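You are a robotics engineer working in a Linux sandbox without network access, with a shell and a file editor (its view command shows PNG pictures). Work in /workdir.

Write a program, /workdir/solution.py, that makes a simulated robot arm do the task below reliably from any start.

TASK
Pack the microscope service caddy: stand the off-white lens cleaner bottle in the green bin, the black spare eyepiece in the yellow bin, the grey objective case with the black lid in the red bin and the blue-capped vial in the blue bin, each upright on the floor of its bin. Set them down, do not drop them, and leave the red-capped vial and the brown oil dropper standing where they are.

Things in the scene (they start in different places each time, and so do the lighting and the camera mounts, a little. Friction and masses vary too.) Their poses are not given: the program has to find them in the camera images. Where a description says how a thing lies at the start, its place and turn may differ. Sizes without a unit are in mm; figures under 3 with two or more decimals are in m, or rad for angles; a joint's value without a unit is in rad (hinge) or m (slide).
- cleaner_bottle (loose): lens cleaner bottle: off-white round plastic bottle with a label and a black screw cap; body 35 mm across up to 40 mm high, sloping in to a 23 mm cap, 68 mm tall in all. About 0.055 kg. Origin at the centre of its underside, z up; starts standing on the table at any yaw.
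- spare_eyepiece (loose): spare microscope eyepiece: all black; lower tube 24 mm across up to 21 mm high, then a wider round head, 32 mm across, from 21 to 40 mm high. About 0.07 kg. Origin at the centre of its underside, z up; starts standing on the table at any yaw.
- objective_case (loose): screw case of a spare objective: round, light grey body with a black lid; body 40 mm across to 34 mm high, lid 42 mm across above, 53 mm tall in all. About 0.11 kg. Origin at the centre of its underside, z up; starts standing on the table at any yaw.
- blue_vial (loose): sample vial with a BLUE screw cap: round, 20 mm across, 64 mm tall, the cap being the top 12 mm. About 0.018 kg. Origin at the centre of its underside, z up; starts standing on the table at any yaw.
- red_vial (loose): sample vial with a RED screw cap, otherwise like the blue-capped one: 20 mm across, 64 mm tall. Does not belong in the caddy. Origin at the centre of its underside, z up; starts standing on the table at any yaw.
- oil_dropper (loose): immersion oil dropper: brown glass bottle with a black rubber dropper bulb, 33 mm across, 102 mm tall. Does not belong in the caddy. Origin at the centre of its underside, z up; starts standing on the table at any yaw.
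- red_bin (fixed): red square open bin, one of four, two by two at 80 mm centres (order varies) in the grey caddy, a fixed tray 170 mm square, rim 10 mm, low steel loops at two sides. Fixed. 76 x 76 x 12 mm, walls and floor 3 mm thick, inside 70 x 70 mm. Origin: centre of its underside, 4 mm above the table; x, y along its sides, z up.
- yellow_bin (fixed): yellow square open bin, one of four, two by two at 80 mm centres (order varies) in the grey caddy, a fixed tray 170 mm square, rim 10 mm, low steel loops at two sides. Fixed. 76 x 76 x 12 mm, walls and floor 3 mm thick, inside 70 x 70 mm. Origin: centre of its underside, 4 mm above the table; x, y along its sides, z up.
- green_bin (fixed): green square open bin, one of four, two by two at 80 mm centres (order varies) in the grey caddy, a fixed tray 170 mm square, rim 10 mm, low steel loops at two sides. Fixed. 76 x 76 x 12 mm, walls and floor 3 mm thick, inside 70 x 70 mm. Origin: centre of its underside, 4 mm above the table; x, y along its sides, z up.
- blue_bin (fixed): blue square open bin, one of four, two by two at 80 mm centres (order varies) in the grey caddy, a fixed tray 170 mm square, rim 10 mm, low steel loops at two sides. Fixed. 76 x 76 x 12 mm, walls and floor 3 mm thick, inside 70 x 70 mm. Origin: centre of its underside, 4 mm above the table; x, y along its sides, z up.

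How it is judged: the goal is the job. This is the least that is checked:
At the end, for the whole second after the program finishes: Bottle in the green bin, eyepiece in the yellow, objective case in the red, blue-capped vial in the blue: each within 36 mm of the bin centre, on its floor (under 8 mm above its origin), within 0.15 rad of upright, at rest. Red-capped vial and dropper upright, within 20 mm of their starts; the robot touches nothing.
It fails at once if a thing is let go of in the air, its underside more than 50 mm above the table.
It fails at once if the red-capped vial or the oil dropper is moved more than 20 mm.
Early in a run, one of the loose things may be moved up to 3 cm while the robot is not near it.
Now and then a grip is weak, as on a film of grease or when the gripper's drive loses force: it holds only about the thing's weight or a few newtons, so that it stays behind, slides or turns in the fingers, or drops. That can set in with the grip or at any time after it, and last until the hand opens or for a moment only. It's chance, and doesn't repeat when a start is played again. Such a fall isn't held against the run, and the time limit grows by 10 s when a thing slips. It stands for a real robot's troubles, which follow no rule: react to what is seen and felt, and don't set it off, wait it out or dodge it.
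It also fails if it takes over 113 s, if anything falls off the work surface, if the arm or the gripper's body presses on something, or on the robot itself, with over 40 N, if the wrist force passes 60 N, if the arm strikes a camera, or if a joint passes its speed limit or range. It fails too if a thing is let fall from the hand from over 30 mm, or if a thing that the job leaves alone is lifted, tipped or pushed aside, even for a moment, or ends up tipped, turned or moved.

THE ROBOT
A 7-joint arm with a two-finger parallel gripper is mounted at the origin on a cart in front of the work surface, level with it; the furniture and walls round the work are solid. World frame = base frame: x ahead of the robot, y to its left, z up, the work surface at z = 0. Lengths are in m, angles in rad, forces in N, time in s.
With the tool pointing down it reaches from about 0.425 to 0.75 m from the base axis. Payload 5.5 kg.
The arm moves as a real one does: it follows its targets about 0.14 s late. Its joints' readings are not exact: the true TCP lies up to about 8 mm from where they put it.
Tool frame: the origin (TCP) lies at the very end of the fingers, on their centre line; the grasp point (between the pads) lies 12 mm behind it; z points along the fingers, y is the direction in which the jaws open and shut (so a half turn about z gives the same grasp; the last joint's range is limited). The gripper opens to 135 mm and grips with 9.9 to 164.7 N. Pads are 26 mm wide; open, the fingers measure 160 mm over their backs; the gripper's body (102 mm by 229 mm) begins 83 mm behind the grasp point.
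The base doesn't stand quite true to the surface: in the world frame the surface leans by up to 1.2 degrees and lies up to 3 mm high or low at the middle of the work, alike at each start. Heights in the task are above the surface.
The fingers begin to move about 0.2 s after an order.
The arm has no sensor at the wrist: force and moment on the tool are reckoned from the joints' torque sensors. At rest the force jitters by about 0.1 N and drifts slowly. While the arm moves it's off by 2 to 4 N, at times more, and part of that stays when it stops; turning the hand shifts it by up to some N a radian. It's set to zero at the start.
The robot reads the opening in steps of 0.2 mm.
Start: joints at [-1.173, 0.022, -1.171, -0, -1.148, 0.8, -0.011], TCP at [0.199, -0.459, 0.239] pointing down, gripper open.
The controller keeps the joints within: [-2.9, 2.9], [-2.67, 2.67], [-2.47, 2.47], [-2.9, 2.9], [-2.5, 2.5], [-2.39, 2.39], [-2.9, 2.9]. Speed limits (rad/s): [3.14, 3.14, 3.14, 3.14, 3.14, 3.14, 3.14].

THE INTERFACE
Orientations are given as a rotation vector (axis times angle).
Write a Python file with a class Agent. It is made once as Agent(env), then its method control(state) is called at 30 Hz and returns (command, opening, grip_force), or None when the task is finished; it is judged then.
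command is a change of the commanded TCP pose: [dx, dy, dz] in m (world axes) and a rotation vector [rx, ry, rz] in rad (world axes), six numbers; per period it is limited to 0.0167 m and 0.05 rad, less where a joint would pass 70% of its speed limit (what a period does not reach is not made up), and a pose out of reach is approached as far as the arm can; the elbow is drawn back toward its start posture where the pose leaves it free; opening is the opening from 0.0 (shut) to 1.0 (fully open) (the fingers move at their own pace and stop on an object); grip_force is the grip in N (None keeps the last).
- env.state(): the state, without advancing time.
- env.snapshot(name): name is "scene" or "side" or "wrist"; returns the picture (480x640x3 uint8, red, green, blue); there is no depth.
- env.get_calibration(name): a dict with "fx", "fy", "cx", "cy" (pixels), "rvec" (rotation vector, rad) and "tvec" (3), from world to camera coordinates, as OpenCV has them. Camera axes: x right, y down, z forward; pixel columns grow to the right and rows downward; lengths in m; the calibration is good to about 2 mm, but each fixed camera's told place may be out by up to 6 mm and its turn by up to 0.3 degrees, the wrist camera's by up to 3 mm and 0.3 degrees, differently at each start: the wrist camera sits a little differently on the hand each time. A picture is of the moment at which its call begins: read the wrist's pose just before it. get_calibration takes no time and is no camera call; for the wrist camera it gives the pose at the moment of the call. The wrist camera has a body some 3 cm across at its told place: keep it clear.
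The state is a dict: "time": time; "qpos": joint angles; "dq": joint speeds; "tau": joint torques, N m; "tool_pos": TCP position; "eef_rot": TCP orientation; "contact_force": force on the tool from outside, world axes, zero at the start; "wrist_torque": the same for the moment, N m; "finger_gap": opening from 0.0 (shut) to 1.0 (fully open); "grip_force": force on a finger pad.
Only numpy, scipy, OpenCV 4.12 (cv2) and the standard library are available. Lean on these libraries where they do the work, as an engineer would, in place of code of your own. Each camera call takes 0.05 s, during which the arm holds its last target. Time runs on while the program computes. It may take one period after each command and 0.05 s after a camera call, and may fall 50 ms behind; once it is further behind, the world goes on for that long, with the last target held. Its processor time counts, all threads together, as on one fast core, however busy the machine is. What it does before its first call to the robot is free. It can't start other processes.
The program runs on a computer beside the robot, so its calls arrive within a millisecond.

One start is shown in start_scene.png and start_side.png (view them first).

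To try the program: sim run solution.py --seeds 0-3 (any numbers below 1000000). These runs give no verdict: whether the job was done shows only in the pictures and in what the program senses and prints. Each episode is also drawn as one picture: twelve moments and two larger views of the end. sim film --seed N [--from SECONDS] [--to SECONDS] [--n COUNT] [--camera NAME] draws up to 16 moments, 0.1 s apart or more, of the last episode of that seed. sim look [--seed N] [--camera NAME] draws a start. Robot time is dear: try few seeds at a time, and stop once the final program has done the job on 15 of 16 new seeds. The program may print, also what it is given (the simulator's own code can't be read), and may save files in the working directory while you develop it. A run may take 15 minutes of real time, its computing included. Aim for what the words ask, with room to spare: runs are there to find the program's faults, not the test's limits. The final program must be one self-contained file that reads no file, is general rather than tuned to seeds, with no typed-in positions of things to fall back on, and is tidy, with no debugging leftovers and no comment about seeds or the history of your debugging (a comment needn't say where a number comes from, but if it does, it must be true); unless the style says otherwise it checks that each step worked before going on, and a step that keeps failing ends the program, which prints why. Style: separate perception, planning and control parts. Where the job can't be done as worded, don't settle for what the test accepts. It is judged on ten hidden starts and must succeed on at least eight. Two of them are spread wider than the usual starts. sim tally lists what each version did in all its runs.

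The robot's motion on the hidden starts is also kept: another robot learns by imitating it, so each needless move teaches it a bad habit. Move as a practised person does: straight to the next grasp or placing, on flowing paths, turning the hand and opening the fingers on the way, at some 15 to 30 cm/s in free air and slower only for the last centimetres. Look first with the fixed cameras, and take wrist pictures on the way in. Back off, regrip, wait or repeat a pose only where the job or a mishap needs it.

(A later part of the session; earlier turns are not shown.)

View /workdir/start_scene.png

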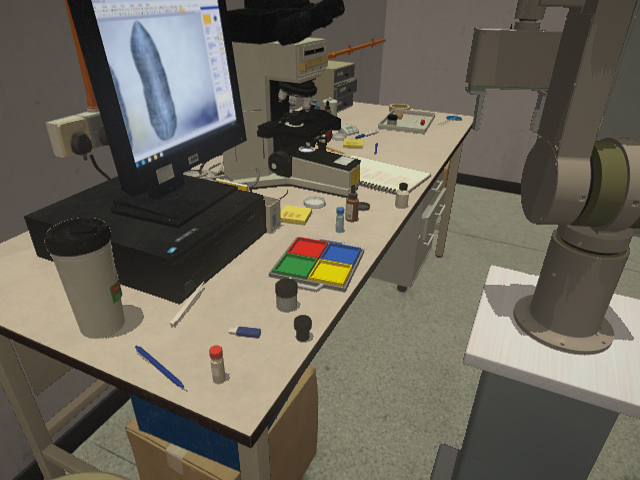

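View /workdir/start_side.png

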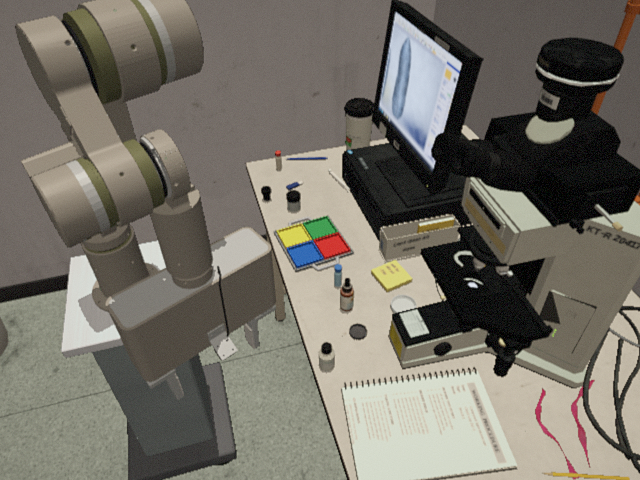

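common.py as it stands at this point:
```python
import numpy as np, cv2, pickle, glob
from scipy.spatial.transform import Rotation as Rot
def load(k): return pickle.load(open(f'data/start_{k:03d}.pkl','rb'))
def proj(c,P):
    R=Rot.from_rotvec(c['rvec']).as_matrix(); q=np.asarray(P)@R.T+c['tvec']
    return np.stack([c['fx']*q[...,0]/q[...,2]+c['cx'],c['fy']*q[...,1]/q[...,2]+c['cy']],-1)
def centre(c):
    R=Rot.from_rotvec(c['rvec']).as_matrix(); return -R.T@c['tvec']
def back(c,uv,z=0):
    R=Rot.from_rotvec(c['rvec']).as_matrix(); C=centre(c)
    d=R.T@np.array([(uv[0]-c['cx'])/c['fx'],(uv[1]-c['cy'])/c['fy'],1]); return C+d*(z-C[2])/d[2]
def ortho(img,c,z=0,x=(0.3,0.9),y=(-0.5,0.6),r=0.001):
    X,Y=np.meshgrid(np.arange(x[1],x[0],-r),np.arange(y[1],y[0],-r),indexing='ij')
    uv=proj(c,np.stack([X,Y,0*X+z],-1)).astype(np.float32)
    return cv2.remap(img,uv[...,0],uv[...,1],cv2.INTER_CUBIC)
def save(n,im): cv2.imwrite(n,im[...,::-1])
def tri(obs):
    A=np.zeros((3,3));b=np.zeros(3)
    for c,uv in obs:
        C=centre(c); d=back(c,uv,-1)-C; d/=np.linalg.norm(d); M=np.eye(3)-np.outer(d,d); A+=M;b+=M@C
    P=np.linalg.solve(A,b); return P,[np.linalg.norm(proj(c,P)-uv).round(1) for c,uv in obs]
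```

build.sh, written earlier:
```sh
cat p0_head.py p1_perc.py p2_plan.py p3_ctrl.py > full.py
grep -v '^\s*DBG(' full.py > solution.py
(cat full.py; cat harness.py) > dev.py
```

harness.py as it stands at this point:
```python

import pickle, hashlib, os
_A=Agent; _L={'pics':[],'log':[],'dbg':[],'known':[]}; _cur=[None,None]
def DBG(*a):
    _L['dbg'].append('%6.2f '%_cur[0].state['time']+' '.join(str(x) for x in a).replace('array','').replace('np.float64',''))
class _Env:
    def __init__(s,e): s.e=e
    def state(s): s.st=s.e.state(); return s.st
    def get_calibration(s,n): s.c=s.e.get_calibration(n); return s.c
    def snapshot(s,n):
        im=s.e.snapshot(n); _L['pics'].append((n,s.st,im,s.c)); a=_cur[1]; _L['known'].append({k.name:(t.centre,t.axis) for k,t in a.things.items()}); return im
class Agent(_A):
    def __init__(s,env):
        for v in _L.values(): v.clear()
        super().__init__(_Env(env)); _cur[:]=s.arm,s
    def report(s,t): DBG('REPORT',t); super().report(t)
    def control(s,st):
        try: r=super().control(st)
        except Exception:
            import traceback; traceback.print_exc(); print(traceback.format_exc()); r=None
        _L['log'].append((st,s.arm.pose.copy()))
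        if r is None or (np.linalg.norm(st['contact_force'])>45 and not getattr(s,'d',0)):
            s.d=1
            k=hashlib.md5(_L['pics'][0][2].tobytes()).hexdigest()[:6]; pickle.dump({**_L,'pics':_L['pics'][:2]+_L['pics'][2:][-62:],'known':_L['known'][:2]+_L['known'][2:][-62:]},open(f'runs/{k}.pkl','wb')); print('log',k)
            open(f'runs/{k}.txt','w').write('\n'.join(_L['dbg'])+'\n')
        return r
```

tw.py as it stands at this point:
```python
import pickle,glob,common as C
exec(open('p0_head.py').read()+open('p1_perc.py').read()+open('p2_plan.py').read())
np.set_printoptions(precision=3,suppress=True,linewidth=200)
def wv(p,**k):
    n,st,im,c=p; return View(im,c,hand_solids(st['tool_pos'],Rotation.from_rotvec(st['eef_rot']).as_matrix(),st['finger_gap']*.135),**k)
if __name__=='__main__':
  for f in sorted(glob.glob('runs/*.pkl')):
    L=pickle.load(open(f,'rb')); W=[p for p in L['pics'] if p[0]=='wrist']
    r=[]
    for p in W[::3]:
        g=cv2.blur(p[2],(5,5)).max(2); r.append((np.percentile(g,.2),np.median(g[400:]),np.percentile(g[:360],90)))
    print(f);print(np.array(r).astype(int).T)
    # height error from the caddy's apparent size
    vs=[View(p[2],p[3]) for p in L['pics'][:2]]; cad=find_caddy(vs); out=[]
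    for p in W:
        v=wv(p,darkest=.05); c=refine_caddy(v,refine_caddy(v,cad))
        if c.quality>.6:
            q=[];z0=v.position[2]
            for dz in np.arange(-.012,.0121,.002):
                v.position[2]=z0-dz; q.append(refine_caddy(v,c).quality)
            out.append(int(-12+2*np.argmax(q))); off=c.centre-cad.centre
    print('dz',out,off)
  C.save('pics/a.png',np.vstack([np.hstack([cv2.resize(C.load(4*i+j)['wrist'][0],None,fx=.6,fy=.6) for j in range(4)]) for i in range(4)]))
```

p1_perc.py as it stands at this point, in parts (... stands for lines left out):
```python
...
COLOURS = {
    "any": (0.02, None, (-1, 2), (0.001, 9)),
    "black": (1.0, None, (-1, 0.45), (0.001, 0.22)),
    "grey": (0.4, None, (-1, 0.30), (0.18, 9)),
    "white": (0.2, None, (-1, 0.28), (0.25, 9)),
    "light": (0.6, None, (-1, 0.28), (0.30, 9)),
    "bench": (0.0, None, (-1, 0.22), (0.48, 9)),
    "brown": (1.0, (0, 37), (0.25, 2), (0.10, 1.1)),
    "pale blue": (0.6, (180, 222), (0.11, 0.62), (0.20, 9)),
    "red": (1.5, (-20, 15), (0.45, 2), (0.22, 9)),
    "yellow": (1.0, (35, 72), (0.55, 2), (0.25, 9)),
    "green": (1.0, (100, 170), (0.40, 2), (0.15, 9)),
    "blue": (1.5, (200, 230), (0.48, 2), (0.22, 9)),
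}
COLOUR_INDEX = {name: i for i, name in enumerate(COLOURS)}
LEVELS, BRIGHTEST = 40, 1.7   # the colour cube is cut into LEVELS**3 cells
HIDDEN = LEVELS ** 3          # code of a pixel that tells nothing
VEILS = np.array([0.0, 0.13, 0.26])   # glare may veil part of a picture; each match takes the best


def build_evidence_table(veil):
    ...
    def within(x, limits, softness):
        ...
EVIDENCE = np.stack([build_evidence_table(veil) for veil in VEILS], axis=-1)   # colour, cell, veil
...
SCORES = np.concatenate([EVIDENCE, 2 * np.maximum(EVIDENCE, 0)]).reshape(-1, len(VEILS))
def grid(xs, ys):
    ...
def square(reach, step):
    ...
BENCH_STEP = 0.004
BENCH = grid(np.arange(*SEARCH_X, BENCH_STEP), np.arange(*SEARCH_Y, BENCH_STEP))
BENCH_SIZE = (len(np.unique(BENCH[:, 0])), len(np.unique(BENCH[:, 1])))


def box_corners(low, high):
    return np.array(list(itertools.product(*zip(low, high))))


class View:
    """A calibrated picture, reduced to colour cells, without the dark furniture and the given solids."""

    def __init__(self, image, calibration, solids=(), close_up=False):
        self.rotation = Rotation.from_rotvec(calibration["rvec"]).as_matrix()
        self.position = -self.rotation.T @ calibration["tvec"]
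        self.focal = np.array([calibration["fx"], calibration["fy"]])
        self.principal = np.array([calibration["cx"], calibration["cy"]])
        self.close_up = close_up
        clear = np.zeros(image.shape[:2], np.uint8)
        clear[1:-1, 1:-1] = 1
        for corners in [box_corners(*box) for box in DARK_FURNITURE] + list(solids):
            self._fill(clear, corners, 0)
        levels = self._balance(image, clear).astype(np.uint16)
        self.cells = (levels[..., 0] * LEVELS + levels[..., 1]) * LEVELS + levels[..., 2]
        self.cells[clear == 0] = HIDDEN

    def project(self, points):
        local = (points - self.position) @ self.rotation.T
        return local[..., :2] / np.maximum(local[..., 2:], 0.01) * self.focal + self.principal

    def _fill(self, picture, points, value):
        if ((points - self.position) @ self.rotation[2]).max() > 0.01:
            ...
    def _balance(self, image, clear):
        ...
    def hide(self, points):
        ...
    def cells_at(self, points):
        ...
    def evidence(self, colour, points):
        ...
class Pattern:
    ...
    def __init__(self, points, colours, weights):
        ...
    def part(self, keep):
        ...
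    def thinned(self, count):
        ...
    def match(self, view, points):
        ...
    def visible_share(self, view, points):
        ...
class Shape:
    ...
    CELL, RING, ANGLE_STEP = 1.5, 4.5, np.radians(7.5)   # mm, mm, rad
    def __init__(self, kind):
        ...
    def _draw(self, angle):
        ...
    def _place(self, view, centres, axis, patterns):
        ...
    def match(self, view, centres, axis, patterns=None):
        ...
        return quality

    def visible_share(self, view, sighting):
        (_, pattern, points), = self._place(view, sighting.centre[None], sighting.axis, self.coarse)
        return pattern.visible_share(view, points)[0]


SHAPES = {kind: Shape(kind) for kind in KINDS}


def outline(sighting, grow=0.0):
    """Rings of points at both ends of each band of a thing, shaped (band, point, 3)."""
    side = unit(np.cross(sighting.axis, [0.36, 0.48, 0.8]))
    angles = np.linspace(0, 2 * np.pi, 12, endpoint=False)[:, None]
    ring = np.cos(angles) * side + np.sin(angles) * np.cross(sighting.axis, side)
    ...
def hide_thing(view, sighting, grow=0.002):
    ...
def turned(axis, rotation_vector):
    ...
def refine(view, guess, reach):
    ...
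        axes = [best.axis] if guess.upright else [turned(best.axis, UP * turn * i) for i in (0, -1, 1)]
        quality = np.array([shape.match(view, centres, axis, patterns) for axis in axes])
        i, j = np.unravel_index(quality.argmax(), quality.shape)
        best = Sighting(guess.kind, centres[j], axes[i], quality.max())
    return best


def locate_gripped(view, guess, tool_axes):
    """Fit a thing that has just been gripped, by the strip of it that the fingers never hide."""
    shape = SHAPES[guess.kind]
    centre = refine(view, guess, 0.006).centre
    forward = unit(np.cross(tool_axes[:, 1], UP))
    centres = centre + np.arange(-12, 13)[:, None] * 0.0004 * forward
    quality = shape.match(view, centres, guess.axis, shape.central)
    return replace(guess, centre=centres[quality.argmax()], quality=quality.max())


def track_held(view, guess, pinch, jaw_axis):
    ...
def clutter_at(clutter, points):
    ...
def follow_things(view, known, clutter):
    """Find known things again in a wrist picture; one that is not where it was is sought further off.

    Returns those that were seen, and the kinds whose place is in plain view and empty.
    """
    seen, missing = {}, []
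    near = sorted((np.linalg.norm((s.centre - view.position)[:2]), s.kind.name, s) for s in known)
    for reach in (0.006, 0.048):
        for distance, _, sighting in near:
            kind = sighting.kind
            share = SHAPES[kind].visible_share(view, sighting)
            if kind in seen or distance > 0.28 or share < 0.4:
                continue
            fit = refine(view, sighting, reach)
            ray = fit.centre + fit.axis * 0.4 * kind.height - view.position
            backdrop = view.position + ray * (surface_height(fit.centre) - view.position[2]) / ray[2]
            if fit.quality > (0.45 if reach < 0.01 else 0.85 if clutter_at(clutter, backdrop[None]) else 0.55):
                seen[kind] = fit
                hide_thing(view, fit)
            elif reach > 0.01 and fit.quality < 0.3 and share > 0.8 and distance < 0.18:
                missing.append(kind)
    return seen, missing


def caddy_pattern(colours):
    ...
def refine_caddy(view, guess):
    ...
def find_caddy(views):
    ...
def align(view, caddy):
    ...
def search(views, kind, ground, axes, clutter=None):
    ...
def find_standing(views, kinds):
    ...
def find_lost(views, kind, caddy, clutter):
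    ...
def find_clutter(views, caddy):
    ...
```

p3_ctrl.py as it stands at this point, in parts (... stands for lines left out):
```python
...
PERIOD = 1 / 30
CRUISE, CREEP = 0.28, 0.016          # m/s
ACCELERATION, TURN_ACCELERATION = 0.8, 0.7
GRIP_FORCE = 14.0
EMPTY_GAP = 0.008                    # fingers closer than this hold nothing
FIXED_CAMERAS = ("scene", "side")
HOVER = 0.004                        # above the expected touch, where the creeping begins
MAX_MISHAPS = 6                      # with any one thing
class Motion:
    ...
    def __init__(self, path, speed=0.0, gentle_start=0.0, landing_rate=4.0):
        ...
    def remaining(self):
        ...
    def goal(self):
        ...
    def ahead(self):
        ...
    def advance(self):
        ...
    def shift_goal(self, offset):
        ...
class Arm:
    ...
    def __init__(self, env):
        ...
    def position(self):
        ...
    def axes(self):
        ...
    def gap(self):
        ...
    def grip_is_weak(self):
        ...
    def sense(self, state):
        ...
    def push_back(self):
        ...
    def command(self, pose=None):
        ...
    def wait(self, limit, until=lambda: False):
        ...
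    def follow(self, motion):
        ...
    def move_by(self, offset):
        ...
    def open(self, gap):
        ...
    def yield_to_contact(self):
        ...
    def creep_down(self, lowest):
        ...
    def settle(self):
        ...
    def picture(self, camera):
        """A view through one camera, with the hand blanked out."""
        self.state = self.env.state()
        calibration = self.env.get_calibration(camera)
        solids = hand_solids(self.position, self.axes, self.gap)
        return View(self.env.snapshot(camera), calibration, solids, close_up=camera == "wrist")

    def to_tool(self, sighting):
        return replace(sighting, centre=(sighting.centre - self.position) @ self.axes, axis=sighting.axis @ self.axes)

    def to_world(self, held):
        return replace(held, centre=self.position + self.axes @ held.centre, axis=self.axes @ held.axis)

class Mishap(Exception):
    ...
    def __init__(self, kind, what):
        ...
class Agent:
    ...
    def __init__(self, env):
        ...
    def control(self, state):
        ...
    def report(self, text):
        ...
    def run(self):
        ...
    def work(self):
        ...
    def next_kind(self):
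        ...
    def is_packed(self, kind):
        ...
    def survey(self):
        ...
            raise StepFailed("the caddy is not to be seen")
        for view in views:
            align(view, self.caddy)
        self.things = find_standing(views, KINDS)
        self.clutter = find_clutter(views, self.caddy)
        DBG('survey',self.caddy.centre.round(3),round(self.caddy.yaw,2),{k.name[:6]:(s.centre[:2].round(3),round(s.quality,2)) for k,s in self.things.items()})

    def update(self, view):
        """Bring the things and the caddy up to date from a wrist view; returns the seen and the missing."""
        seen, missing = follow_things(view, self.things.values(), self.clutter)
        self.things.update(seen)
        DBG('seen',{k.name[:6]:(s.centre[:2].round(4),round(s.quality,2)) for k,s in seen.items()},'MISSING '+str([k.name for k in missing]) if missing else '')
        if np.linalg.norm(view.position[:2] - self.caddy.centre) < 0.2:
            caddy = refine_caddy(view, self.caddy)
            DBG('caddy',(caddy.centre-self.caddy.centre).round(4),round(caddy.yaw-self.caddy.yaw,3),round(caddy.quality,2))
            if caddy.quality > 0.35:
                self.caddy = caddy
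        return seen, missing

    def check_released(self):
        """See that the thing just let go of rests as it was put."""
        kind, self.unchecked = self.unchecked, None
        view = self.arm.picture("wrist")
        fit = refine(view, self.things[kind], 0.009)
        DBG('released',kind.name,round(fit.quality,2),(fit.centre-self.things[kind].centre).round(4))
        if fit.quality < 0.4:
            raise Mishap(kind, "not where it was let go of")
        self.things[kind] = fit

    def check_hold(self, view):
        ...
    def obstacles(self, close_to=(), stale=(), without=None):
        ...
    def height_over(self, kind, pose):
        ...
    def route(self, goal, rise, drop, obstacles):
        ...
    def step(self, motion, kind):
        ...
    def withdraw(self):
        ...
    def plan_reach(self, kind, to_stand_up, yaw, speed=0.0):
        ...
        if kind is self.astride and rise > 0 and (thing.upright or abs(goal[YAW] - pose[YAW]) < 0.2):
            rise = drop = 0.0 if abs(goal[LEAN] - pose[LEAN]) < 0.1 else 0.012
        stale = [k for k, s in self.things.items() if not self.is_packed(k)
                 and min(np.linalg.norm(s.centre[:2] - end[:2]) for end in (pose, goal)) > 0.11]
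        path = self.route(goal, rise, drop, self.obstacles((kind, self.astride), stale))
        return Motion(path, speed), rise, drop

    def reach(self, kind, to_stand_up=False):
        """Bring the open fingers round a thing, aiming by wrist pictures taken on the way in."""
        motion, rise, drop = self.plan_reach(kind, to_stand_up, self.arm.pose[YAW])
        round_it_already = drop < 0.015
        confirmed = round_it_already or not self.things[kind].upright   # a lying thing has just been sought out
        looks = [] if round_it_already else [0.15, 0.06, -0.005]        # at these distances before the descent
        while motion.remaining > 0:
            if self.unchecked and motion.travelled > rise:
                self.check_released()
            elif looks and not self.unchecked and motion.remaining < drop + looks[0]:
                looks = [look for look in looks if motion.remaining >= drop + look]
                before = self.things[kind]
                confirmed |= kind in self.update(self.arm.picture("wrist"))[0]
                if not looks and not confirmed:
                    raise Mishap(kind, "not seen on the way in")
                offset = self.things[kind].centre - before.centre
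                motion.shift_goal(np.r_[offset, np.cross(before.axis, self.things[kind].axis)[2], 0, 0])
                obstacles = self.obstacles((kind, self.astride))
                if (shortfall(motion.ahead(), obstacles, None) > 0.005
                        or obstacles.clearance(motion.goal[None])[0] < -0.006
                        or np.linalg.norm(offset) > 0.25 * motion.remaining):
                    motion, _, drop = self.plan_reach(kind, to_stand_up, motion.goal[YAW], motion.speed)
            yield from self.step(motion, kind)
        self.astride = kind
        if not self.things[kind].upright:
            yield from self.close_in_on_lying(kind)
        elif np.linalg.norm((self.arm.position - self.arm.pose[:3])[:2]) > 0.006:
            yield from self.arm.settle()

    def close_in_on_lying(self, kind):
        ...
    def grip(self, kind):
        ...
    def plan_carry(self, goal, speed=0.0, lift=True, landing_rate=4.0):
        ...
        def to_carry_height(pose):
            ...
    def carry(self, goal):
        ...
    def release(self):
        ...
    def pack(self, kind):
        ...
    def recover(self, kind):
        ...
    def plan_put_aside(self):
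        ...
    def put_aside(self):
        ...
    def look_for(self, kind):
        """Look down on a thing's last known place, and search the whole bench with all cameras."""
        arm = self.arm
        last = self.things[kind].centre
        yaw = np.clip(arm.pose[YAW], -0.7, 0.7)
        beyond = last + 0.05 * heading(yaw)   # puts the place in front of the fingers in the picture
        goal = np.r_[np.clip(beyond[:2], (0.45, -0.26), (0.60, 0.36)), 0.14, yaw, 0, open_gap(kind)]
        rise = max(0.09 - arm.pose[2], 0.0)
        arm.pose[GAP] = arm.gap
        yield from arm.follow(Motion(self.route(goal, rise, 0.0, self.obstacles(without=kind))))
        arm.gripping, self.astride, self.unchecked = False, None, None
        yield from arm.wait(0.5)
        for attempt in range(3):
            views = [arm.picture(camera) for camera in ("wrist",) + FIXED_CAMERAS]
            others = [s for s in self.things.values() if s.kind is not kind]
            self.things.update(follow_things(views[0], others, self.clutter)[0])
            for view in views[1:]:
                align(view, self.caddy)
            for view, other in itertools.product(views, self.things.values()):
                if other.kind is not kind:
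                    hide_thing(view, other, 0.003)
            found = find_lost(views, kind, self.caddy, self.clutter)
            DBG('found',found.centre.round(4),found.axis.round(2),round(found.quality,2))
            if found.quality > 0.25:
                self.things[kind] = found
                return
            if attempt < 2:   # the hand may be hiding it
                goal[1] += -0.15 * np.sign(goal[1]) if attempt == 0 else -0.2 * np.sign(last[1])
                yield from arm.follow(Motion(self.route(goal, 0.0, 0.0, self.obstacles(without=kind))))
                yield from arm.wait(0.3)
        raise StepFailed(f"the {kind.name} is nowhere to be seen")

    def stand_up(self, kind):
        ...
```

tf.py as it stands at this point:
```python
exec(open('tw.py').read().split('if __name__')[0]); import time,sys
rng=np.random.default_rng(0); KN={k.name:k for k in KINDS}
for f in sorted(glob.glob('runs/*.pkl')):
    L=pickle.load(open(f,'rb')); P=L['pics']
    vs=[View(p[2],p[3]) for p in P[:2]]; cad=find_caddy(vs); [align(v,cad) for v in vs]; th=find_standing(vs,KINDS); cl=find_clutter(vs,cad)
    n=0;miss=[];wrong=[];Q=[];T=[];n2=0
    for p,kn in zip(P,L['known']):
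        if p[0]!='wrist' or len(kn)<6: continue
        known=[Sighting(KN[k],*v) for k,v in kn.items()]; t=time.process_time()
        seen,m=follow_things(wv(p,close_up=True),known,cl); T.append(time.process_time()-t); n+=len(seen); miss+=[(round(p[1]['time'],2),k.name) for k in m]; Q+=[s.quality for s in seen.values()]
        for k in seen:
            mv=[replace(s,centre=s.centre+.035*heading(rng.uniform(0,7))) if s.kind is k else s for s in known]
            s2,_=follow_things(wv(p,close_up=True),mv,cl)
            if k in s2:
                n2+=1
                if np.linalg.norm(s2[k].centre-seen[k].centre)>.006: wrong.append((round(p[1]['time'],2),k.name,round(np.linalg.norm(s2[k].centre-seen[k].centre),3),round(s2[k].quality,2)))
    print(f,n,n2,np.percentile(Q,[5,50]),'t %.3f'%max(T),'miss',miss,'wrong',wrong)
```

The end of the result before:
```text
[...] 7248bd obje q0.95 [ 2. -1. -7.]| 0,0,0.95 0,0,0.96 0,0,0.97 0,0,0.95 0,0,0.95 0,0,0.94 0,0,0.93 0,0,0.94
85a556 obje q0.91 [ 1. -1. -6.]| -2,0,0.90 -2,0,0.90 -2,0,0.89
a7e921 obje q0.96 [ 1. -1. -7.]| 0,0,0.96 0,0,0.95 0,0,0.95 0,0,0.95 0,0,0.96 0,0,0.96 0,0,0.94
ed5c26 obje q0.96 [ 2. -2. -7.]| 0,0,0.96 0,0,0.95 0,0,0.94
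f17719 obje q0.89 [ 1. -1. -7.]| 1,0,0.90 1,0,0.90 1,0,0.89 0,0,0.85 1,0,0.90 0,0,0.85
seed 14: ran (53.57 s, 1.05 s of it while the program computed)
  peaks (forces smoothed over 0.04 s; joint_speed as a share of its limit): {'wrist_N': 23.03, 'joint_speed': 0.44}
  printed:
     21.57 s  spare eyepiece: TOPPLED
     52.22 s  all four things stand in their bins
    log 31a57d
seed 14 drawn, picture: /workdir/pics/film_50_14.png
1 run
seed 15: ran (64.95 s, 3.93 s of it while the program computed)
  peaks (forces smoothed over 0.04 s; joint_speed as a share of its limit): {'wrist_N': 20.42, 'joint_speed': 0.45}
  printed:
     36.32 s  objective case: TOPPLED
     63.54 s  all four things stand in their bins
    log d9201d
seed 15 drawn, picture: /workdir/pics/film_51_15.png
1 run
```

```bash
cd /workdir; python3 - <<'E'
s=open('harness.py').read()
s=s.replace("_L['log'].append((st,s.arm.pose.copy()))","_L['log'].append((st,s.arm.pose.copy())); _L['aud'].append(({k.name:(t.centre,t.axis) for k,t in s.things.items()},s.held and (s.held.kind.name,s.held.centre,s.held.axis),s.caddy and (s.caddy.centre,s.caddy.yaw,s.caddy.colours)))").replace("'known':[]}","'known':[],'aud':[]}")
open('harness.py','w').write(s)
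E
cat > audit.py <<'E'
exec(open('tw.py').read().split('if __name__')[0]); KN={k.name:k for k in KINDS}; import re,sys
for k in dict.fromkeys(re.findall(r'log (\w+)',open('out.txt').read())):
    L=pickle.load(open(f'runs/{k}.pkl','rb')); end=L['aud'][-1]; cad=Caddy(*end[2]); res={}
    for (st,cmd),(th,held,_) in zip(L['log'],L['aud']):
        R=Rotation.from_rotvec(st['eef_rot']).as_matrix()*[-1,1,-1]; e=Rotation.from_matrix(R).as_euler('ZYX')
        p=np.r_[st['tool_pos'],e[0],e[1],st['finger_gap']*.135][None]; h=held and Sighting(KN[held[0]],*held[1:])
        G={'keep':np.vstack([thing_points(Sighting(KN[n],*end[0][n])) for n in ('red vial','oil dropper')]),'furn':FURNITURE_POINTS,'caddy':caddy_points(cad)}
        o=[thing_points(Sighting(KN[n],*v)) for n,v in th.items() if KN[n].bin and np.linalg.norm((v[0]-p[0,:3])[:2])>.012]
        if o: G['job']=np.vstack(o)
        for n,P in G.items():
            ob=Obstacles.__new__(Obstacles); ob.points=P.astype('f4'); ob.margins=np.full(len(P),.03,'f4'); c=ob.clearance(p,h)[0]+.03
            if c<res.get(n,(9,))[0]: res[n]=(c,st['time'])
    print(k,' '.join('%s %.0fmm@%.1f'%(n,1000*c,t) for n,(c,t) in res.items()),'| off',[round(1000*np.linalg.norm((end[0][x.name][0]-cad.floor(x.bin))[:2])) for x in KINDS[:4] if x.name in end[0]],'| minq',min(re.findall(r'\), \((-?[\d.]+)\)\)',L['dbg'][0]),key=float),'lack',max(re.findall(r'lack ([\d.]+)','\n'.join(L['dbg']))),'routes',sum('route' in d for d in L['dbg']))
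E
sh build.sh; rm -rf old2; sim run dev.py --seeds 20-27 | tee out.txt | grep -v drawn; python3 audit.py
```

```text
seed 20: ran (23.27 s, 0.12 s of it while the program computed)
  peaks (forces smoothed over 0.04 s; joint_speed as a share of its limit): {'wrist_N': 21.42, 'joint_speed': 0.2}
  printed:
     21.92 s  all four things stand in their bins
    log 9b5264
seed 21: ran (25.64 s, 0.34 s of it while the program computed)
  peaks (forces smoothed over 0.04 s; joint_speed as a share of its limit): {'wrist_N': 18.73, 'joint_speed': 0.17}
  printed:
     24.24 s  all four things stand in their bins
    log c403c7
seed 22: ran (26.87 s, 0.55 s of it while the program computed)
  peaks (forces smoothed over 0.04 s; joint_speed as a share of its limit): {'wrist_N': 28.11, 'joint_speed': 0.16}
  printed:
     25.46 s  all four things stand in their bins
    log 34e98a
seed 23: ran (24.49 s, 0.12 s of it while the program computed)
  peaks (forces smoothed over 0.04 s; joint_speed as a share of its limit): {'wrist_N': 24.81, 'joint_speed': 0.25}
  printed:
     23.14 s  all four things stand in their bins
    log 7be3e1
seed 24: ran (27.87 s, 0.82 s of it while the program computed)
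  peaks (forces smoothed over 0.04 s; joint_speed as a share of its limit): {'wrist_N': 20.68, 'joint_speed': 0.29}
  printed:
     24.17 s  blue vial: no longer in place
     26.43 s  all four things stand in their bins
    log d8737f
seed 25: ran (27.79 s, 0.41 s of it while the program computed)
  peaks (forces smoothed over 0.04 s; joint_speed as a share of its limit): {'wrist_N': 25.13, 'joint_speed': 0.18}
  printed:
      7.33 s  blue vial: not seen on the way in
     26.44 s  all four things stand in their bins
    log 749de3
seed 26: ran (27.97 s, 0.38 s of it while the program computed)
  peaks (forces smoothed over 0.04 s; joint_speed as a share of its limit): {'wrist_N': 23.0, 'joint_speed': 0.2}
  printed:
     13.32 s  blue vial: not seen on the way in
     26.62 s  all four things stand in their bins
    log f3a0bd
seed 27: ran (27.42 s, 0.35 s of it while the program computed)
  peaks (forces smoothed over 0.04 s; joint_speed as a share of its limit): {'wrist_N': 24.17, 'joint_speed': 0.25}
  printed:
      9.37 s  spare eyepiece: the grip is failing: 30 mm, 6.8 N
     26.07 s  all four things stand in their bins
    log 2215c6
8 run
9b5264 keep 20mm@14.5 furn 20mm@5.7 caddy 8mm@21.2 job 8mm@16.6 | off [2, 1, 1, 7] | minq 0.51 lack 0.0020 routes 8
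c403c7 keep 20mm@20.5 furn 20mm@20.5 caddy 8mm@12.3 job 10mm@12.8 | off [1, 4, 2, 2] | minq 0.42 lack 0.0000 routes 8
34e98a keep 19mm@3.8 furn 21mm@6.7 caddy 9mm@12.4 job 8mm@7.3 | off [0, 0, 0, 1] | minq 0.35 lack 0.0010 routes 8
7be3e1 keep 20mm@18.3 furn 18mm@5.5 caddy 8mm@5.7 job 1mm@17.1 | off [2, 3, 1, 1] | minq 0.53 lack 0.0000 routes 8
d8737f keep 16mm@15.6 furn 16mm@8.4 caddy 7mm@7.0 job 6mm@7.3 | off [2, 1, 1, 20] | minq 0.37 lack 0.0010 routes 9
749de3 keep 22mm@3.2 furn 23mm@10.6 caddy 9mm@5.9 job 6mm@6.2 | off [5, 3, 1, 4] | minq 0.53 lack 0.0000 routes 10
f3a0bd keep 50mm@0.0 furn 16mm@15.4 caddy 9mm@5.7 job 8mm@20.2 | off [4, 2, 3, 4] | minq 0.54 lack 0.0000 routes 10
2215c6 keep 25mm@4.2 furn 17mm@14.6 caddy 6mm@14.8 job 12mm@19.9 | off [2, 0, 4, 1] | minq 0.58 lack 0.0011 routes 11
```

```bash
cd /workdir; p(){ awk -v a=$2 -v b=$3 '$1>a && $1<b' runs/$1.txt | grep -v -E 'caddy'| cut -c1-210; echo; }; p 749de3 5.5 10.5; head -1 runs/749de3.txt; p f3a0bd 11 16;head -1 runs/f3a0bd.txt; p d8737f 22 27; p 7be3e1 16 18.5; python3 -c "
from common import *
ims=[]
for k,ts in (('749de3',(6.6,7.0,7.33)),('f3a0bd',(12.5,12.95,13.32)),('d8737f',(23.9,24.17,25.7)),('7be3e1',(16.6,17.1,17.5))):
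    L=pickle.load(open(f'runs/{k}.pkl','rb'))
    for t in ts: ims.append(min([p for p in L['pics'] if p[0]=='wrist'],key=lambda p:abs(p[1]['time']+.05-t))[2][:400])
save('pics/a.png',np.vstack([np.hstack(ims[i:i+3]) for i in range(0,12,3)]))
"
```

View /workdir/pics/a.png

```text
  5.78 grasp room 0.0072
  5.78 route [0.581 0.213 0.029 0.06  0.    0.044] top 0.086 len 0.346 lack 0.0000
  6.15 released spare eyepiece 0.93 [0.     0.0005 0.    ]
  6.60 seen {'spare ': (([ 0.4601, -0.0304]), (0.91))} 
  6.98 seen {'spare ': (([ 0.4596, -0.0314]), (0.8)), 'object': (([0.5627, 0.3494]), (0.45))} 
  7.33 seen {'red vi': (([0.4992, 0.3681]), (0.8)), 'object': (([0.5657, 0.3504]), (0.86))} 
  7.33 REPORT blue vial: not seen on the way in
  7.33 route [0.6   0.216 0.14  0.056 0.    0.044] top 0.140 len 0.064 lack 0.0000
  8.65 found [0.5809 0.2277 0.0346] [0. 0. 1.] 0.75
  8.65 grasp room 0.0071
  8.65 route [0.581 0.228 0.029 0.056 0.    0.044] top 0.140 len 0.115 lack 0.0000
  8.96 seen {'blue v': (([0.5814, 0.2287]), (0.75)), 'object': (([0.5657, 0.3504]), (0.86)), 'red vi': (([0.4997, 0.3676]), (0.83))} 
  9.41 seen {'blue v': (([0.5809, 0.2282]), (0.78)), 'red vi': (([0.4992, 0.3681]), (0.84)), 'object': (([0.5652, 0.3504]), (0.88))} 
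 10.36 grip gap 0.0193 f 14.0 [0.0003 0.0001 0.001 ]
 10.36 held [-0.0012 -0.0012 -0.005 ] [-0.  0. -1.] 0.92
 10.36 route [ 0.536 -0.111  0.043  0.056  0.     0.019] top 0.059 len 0.373 lack 0.0000

  0.05 survey [ 0.487 -0.062] -0.05 {'object': (([0.553, 0.353]), (0.8)), 'spare ': (([ 0.455, -0.257]), (0.76)), 'cleane': (([ 0.422, -0.335]), (0.77)), 'oil dr': (([ 0.567, -0.215]), (0.68)), 'red vi': (([0.489, 0.371]), (0.72)), 'blue v': (([0.581, 0.213]), (0.53))}
 11.03 touch 0.0047 cmd -0.0001 [-1.1  1.7  7.9]
 11.33 grasp room 0.0117
 11.33 route [ 0.577  0.35   0.028 -0.289  0.     0.044] top 0.087 len 0.465 lack 0.0000
 11.73 released objective case 0.86 [0.001 0.    0.   ]
 12.62 seen {'cleane': (([0.4525, 0.3456]), (0.45)), 'spare ': (([0.4704, 0.069 ]), (0.66))} 
 12.97 seen {'cleane': (([0.4515, 0.3431]), (0.6))} 
 13.32 seen {'cleane': (([0.451 , 0.3421]), (0.69))} 
 13.32 REPORT blue vial: not seen on the way in
 13.32 route [ 0.6    0.335  0.14  -0.296  0.     0.044] top 0.140 len 0.065 lack 0.0000
 14.63 found [0.5897 0.3437 0.034 ] [0. 0. 1.] 0.74
 14.63 grasp room 0.0088
 14.63 route [ 0.59   0.344  0.028 -0.122  0.     0.044] top 0.140 len 0.122 lack 0.0000
 14.94 seen {'blue v': (([0.5907, 0.3462]), (0.79)), 'cleane': (([0.4505, 0.3396]), (0.87))} 
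 15.06 seen {'blue v': (([0.5902, 0.3462]), (0.79)), 'cleane': (([0.45  , 0.3401]), (0.86))} 
 15.47 seen {'cleane': (([0.4505, 0.3396]), (0.76)), 'blue v': (([0.5897, 0.3467]), (0.79))} 

  0.05 survey [0.503 0.042] 0.09 {'object': (([0.421, 0.254]), (0.77)), 'spare ': (([ 0.449, -0.124]), (0.74)), 'cleane': (([0.442, 0.342]), (0.7)), 'blue v': (([0.577, 0.35 ]), (0.54)), 'oil dr': (([ 0.557, -0.223]), (0.58)), 'red vi': (([ 0.473, -0.378]), (0.62))}
 22.92 touch 0.0046 cmd 0.0009 [-3.1  0.2 16.4]
 23.92 released objective case 0.81 [ 0.0005 -0.0005  0.    ]
 24.17 seen {'spare ': (([0.557 , 0.0748]), (0.95)), 'cleane': (([ 0.474 , -0.0065]), (0.82)), 'object': (([ 0.5563, -0.007 ]), (0.82)), 'blue v': (([0.4599, 0.051 ]), (0.57))} 
 24.17 REPORT blue vial: no longer in place
 24.17 route [ 0.5    0.021  0.14  -0.638  0.     0.044] top 0.140 len 0.076 lack 0.0000
 25.55 found [0.4674 0.0544 0.0427] [0. 0. 1.] 0.36
 26.43 seen {'cleane': (([ 0.474 , -0.0065]), (0.81)), 'spare ': (([0.557 , 0.0738]), (0.87))} 
 26.43 REPORT all four things stand in their bins

 16.41 touch 0.0037 cmd 0.0004 [-1.9  0.4 14.3]
 16.71 grasp room 0.006
 16.71 route [ 0.589  0.345  0.024 -0.115  0.     0.066] top 0.092 len 0.356 lack 0.0000
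 17.14 released blue vial 0.41 [ 0.0015 -0.0115  0.    ]
 17.62 seen {'red vi': (([0.5797, 0.252 ]), (0.83)), 'object': (([0.5884, 0.3449]), (0.87)), 'cleane': (([0.4856, 0.0173]), (0.53)), 'spare ': (([0.5665, 0.0031]), (0.88))} 
 18.01 seen {'red vi': (([0.5792, 0.251 ]), (0.82)), 'object': (([0.5879, 0.3449]), (0.88)), 'blue v': (([0.5763, 0.084 ]), (0.61))} 
 18.32 seen {'object': (([0.5879, 0.3449]), (0.78)), 'red vi': (([0.5792, 0.2505]), (0.74))}
```

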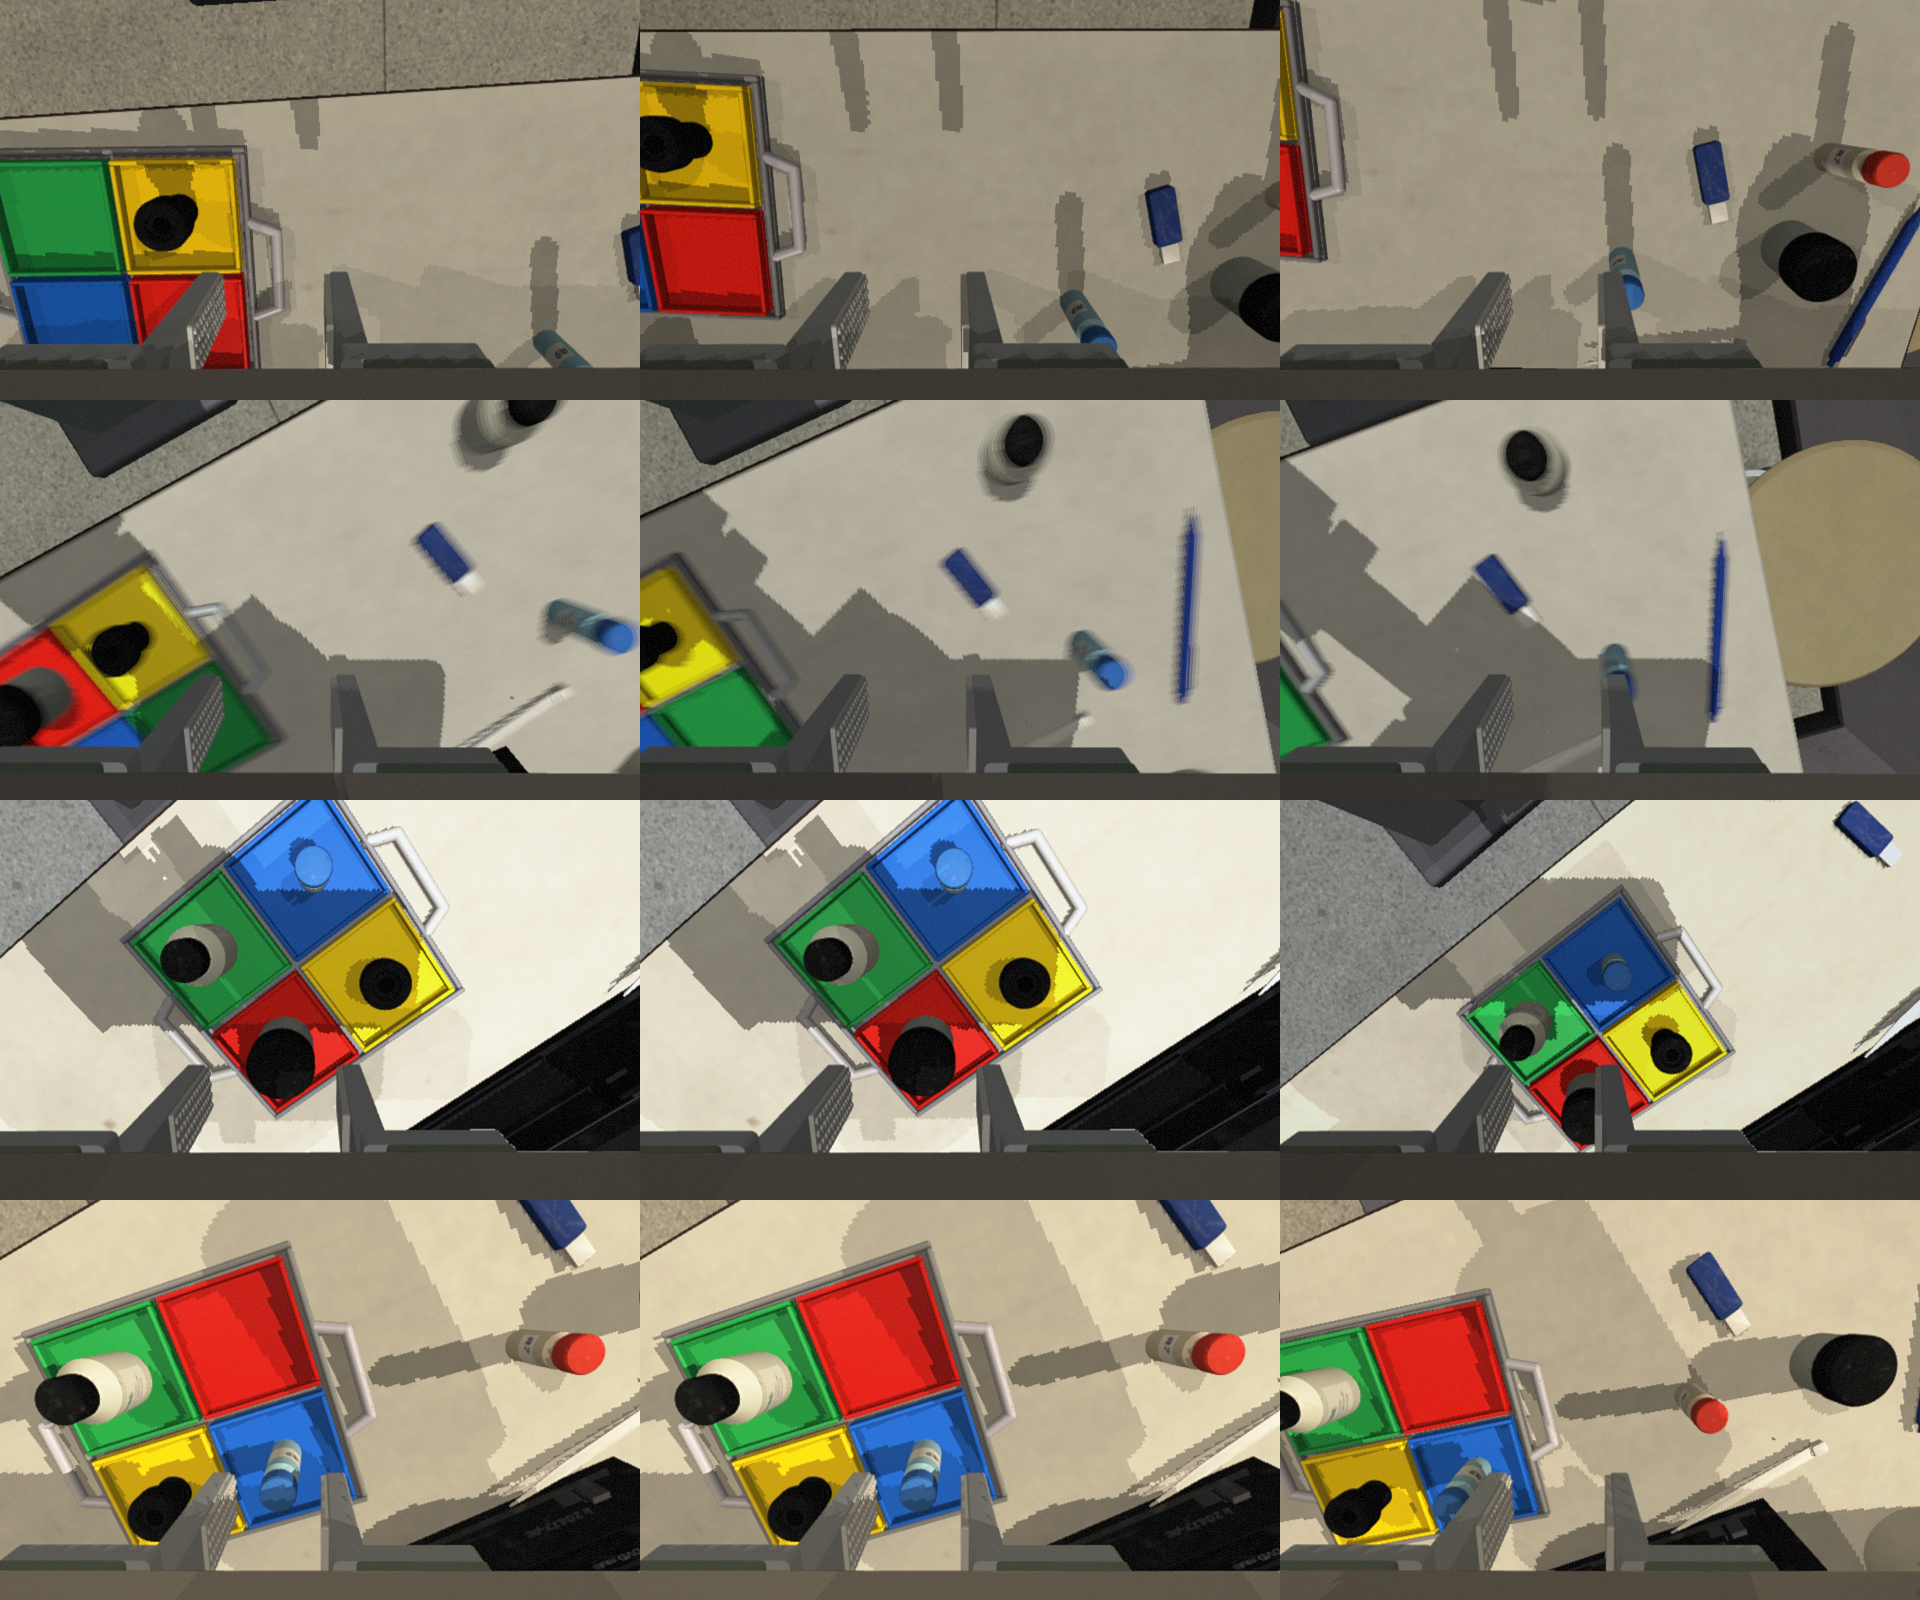

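```bash
cd /workdir; python3 - <<'E'
s=open('p1_perc.py').read()
s=s.replace('''    "pale blue":''','''    "pale": (1.0, None, (-1, 0.55), (0.15, 9)),
    "pale blue":''')
s=s.replace('''SHAPES = {kind: Shape(kind) for kind in KINDS}
''','''# A thing whose cap has the colour of its bin is told from the bin by its pale body alone.
CAMOUFLAGED = {kind: replace(kind, bands=tuple((*band[:3], "any" if band[3] == kind.bin else "pale")
                                               for band in kind.bands))
               for kind in KINDS if kind.bands[-1][3] == kind.bin}
SHAPES = {kind: Shape(kind) for kind in KINDS + tuple(CAMOUFLAGED.values())}
''')
s=s.replace('''def locate_gripped''','''def refine_in_bin(view, guess, reach):
    looks = CAMOUFLAGED.get(guess.kind, guess.kind)
    return replace(refine(view, replace(guess, kind=looks), reach), kind=guess.kind)


def locate_gripped''')
s=s.replace('''            if fit.quality > (0.45 if reach < 0.01 else 0.85 if clutter_at(clutter, backdrop[None]) else 0.55):''','''            needed = 0.5 if kind.bands[-1][3] == "black" else 0.38   # black is the commoner colour
            if reach > 0.01 and clutter_at(clutter, backdrop[None]):
                needed = 0.85
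            if fit.quality > needed:''').replace("fit.quality < 0.3 and share","fit.quality < 0.25 and share")
s=s.replace('''class View:
    """A calibrated picture, reduced to colour cells, without the dark furniture and the given solids."""

    def __init__(self, image, calibration, solids=(), close_up=False):
        self.rotation''','''class Camera:
    """A pinhole camera at one moment."""

    def __init__(self, calibration):
        self.rotation''')
i=s.index("        self.close_up = close_up"); j=s.index("    def project"); k=s.index("    def _fill")
init=s[i:j]; proj=s[j:k]
s=s[:i]+"\n"+proj+'''    def sees(self, point, solids, border=12):
        """Whether a point is in the picture and clear of some solids, by a border in pixels."""
        u, v = self.project(point)
        hulls = (cv2.convexHull(self.project(corners).astype(np.float32)) for corners in solids)
        return (border < u < PICTURE_SIZE[0] - border and border < v < PICTURE_SIZE[1] - border
                and all(cv2.pointPolygonTest(hull, (u, v), True) < -border for hull in hulls))


class View(Camera):
    """A calibrated picture, reduced to colour cells, without the dark furniture and the given solids."""

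    def __init__(self, image, calibration, solids=(), close_up=False):
        super().__init__(calibration)
'''+init+s[k:]
s=s.replace("COLOUR_INDEX = ","PICTURE_SIZE = (640, 480)\nCOLOUR_INDEX = ",1)
open('p1_perc.py','w').write(s)

s=open('p3_ctrl.py').read()
s=s.replace('''    def to_tool(''','''    def sees(self, point):
        """Whether the wrist camera has a clear view of a point past the hand."""
        return Camera(self.env.get_calibration("wrist")).sees(point, hand_solids(self.position, self.axes, self.gap))

    def to_tool(''')
s=s.replace('''    def update(self, view):''','''    def follow(self, view, without=None):
        """Bring the things up to date from a wrist view; returns the seen and the missing."""
        known = [s for k, s in self.things.items() if k is not without and not (k in CAMOUFLAGED and self.is_packed(k))]
        seen, missing = follow_things(view, known, self.clutter)
        self.things.update(seen)
        return seen, missing

    def update(self, view):''')
s=s.replace('''        seen, missing = follow_things(view, self.things.values(), self.clutter)
        self.things.update(seen)
''','''        seen, missing = self.follow(view)
''')
s=s.replace('''            others = [s for s in self.things.values() if s.kind is not kind]
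            self.things.update(follow_things(views[0], others, self.clutter)[0])
''','''            self.follow(views[0], without=kind)
''')
s=s.replace('''        fit = refine(view, self.things[kind], 0.009)
        DBG('released''','''        fit = (refine_in_bin if self.is_packed(kind) else refine)(view, self.things[kind], 0.009)
        DBG('released''').replace('''        if fit.quality < 0.4:
            raise Mishap(kind, "not where''','''        if fit.quality < 0.35:
            raise Mishap(kind, "not where''')
i=s.index('    def reach('); j=s.index("        self.astride = kind\n        if not self.things")
s=s[:i]+'''    def aim(self, motion, kind):
        """Steer a reach by a wrist picture. Returns whether the thing was seen and the way is still good."""
        before = self.things[kind]
        seen, _ = self.update(self.arm.picture("wrist"))
        offset = self.things[kind].centre - before.centre
        motion.shift_goal(np.r_[offset, np.cross(before.axis, self.things[kind].axis)[2], 0, 0])
        obstacles = self.obstacles((kind, self.astride))
        return kind in seen, (np.linalg.norm(offset) < max(0.006, 0.25 * motion.remaining)
                              and obstacles.clearance(motion.goal[None])[0] > -0.006
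                              and shortfall(motion.ahead(), obstacles, None) < 0.005)

    def reach(self, kind, to_stand_up=False):
        """Bring the open fingers round a thing, aiming by wrist pictures taken on the way in."""
        arm = self.arm
        motion, rise, drop = self.plan_reach(kind, to_stand_up, arm.pose[YAW])
        round_it_already = drop < 0.015
        confirmed = round_it_already or not self.things[kind].upright   # a lying thing has just been sought out
        next_look = -np.inf if round_it_already else 0.19               # distance before the descent
        while motion.remaining > 0:
            to_descent, thing = motion.remaining - drop, self.things[kind]
            last_chance = not confirmed and to_descent < 0
            in_view = -0.015 < to_descent < next_look and arm.sees(thing.centre + thing.axis * 0.4 * kind.height)
            if self.unchecked and (motion.travelled > rise or last_chance):
                self.check_released()
            elif not self.unchecked and (in_view or last_chance or 0 < to_descent < next_look - 0.09):
                if last_chance and not in_view:
                    yield from arm.settle()
                    motion.speed = 0.0
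                seen, way_is_good = self.aim(motion, kind)
                if last_chance and not seen and motion.speed == 0:
                    raise Mishap(kind, "not seen on the way in")
                confirmed, next_look = confirmed or seen, to_descent - 0.07
                if not way_is_good:
                    motion, _, drop = self.plan_reach(kind, to_stand_up, motion.goal[YAW], motion.speed)
            yield from self.step(motion, kind)
'''+s[j:]
open('p3_ctrl.py','w').write(s)
E
cat > tv.py <<'E'
exec(open('tw.py').read().split('if __name__')[0]); import re,os; k=KINDS[3]
for f in sorted(glob.glob('runs/*.pkl')):
    L=pickle.load(open(f,'rb'))
    if 'aud' not in L: continue
    cad=Caddy(*L['aud'][-1][2])
    for d in L['dbg']:
        if 'released blue' in d:
            t=float(d.split()[0]); i=min(range(len(L['pics'])),key=lambda i:abs(L['pics'][i][1]['time']+.05-t)); g=Sighting(k,*L['known'][i][k.name]); v=wv(L['pics'][i],close_up=True); r=refine_in_bin(v,g,.009)
            print(d[:60],round(r.quality,2),r.centre-g.centre,'elsewhere',[round(refine_in_bin(v,replace(g,centre=g.centre+.024*heading(a)),.003).quality,2) for a in (0,1.5,3,4.5)])
E
sh build.sh; python3 tv.py | sed 's/np.float64//g'; sed -i "s/if p\[0\]!='wrist' or len(kn)<6/if p[0]!='wrist' or len(kn)<6 or 'aud' not in L/; s/known=\[Sighting(KN\[k\],\*v) for k,v in kn.items()\]/known=[Sighting(KN[k],*v) for k,v in kn.items() if not (k=='blue vial' and cad.covers(v[0]))]/; s/    print(f,n/    Q and print(f,n/" tf.py; python3 tf.py | sed 's/np.float64//g'
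```

```text
 25.82 released blue vial 0.58 [ 0.0005 -0.0015  0.    ] 0.79 [-0.    -0.002  0.   ] elsewhere [(-0.62), (-0.66), (-0.93), (-0.95)]
 25.21 released blue vial 0.55 [0.     0.0005 0.    ] 0.75 [0.    0.001 0.   ] elsewhere [(-0.7), (-0.83), (-0.93), (-0.87)]
 13.89 released blue vial 0.61 [-0.001 -0.003  0.   ] 0.8 [-0.001 -0.003  0.   ] elsewhere [(-0.56), (-0.01), (-0.82), (-0.85)]
 17.14 released blue vial 0.41 [ 0.0015 -0.0115  0.    ] 0.84 [-0.002  0.     0.   ] elsewhere [(-0.47), (-0.75), (-0.72), (-0.66)]
 16.60 released blue vial 0.41 [ 0.005 -0.008  0.   ] 0.81 [-0.    -0.001  0.   ] elsewhere [(-0.55), (-0.74), (-0.75), (-0.72)]
  6.49 released blue vial 0.61 [0.002  0.0005 0.    ] 0.79 [0.001 0.    0.   ] elsewhere [(-0.65), (-0.75), (-0.84), (-0.42)]
 11.77 released blue vial 0.6 [0.0025 0.002  0.    ] 0.77 [0.002 0.002 0.   ] elsewhere [(-0.68), (-0.7), (-0.84), (-0.46)]
 20.09 released blue vial 0.62 [ 0.0015 -0.001   0.    ] 0.83 [-0.    -0.001  0.   ] elsewhere [(-0.73), (-0.47), (-0.74), (-0.67)]
runs/2215c6.pkl 39 35 [0.533 0.806] t 0.034 miss [] wrong []
runs/34e98a.pkl 38 36 [0.549 0.81 ] t 0.039 miss [] wrong [(0.97, 'objective case', (0.006), (0.84))]
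runs/749de3.pkl 38 36 [0.623 0.837] t 0.041 miss [] wrong []
runs/7be3e1.pkl 30 25 [0.577 0.857] t 0.045 miss [] wrong [(12.46, 'objective case', (0.007), (0.78))]
runs/9b5264.pkl 31 27 [0.533 0.824] t 0.034 miss [] wrong []
runs/c403c7.pkl 33 29 [0.542 0.865] t 0.017 miss [] wrong []
runs/d8737f.pkl 41 33 [0.595 0.817] t 0.037 miss [] wrong []
runs/f3a0bd.pkl 38 36 [0.456 0.788] t 0.053 miss [] wrong []
```

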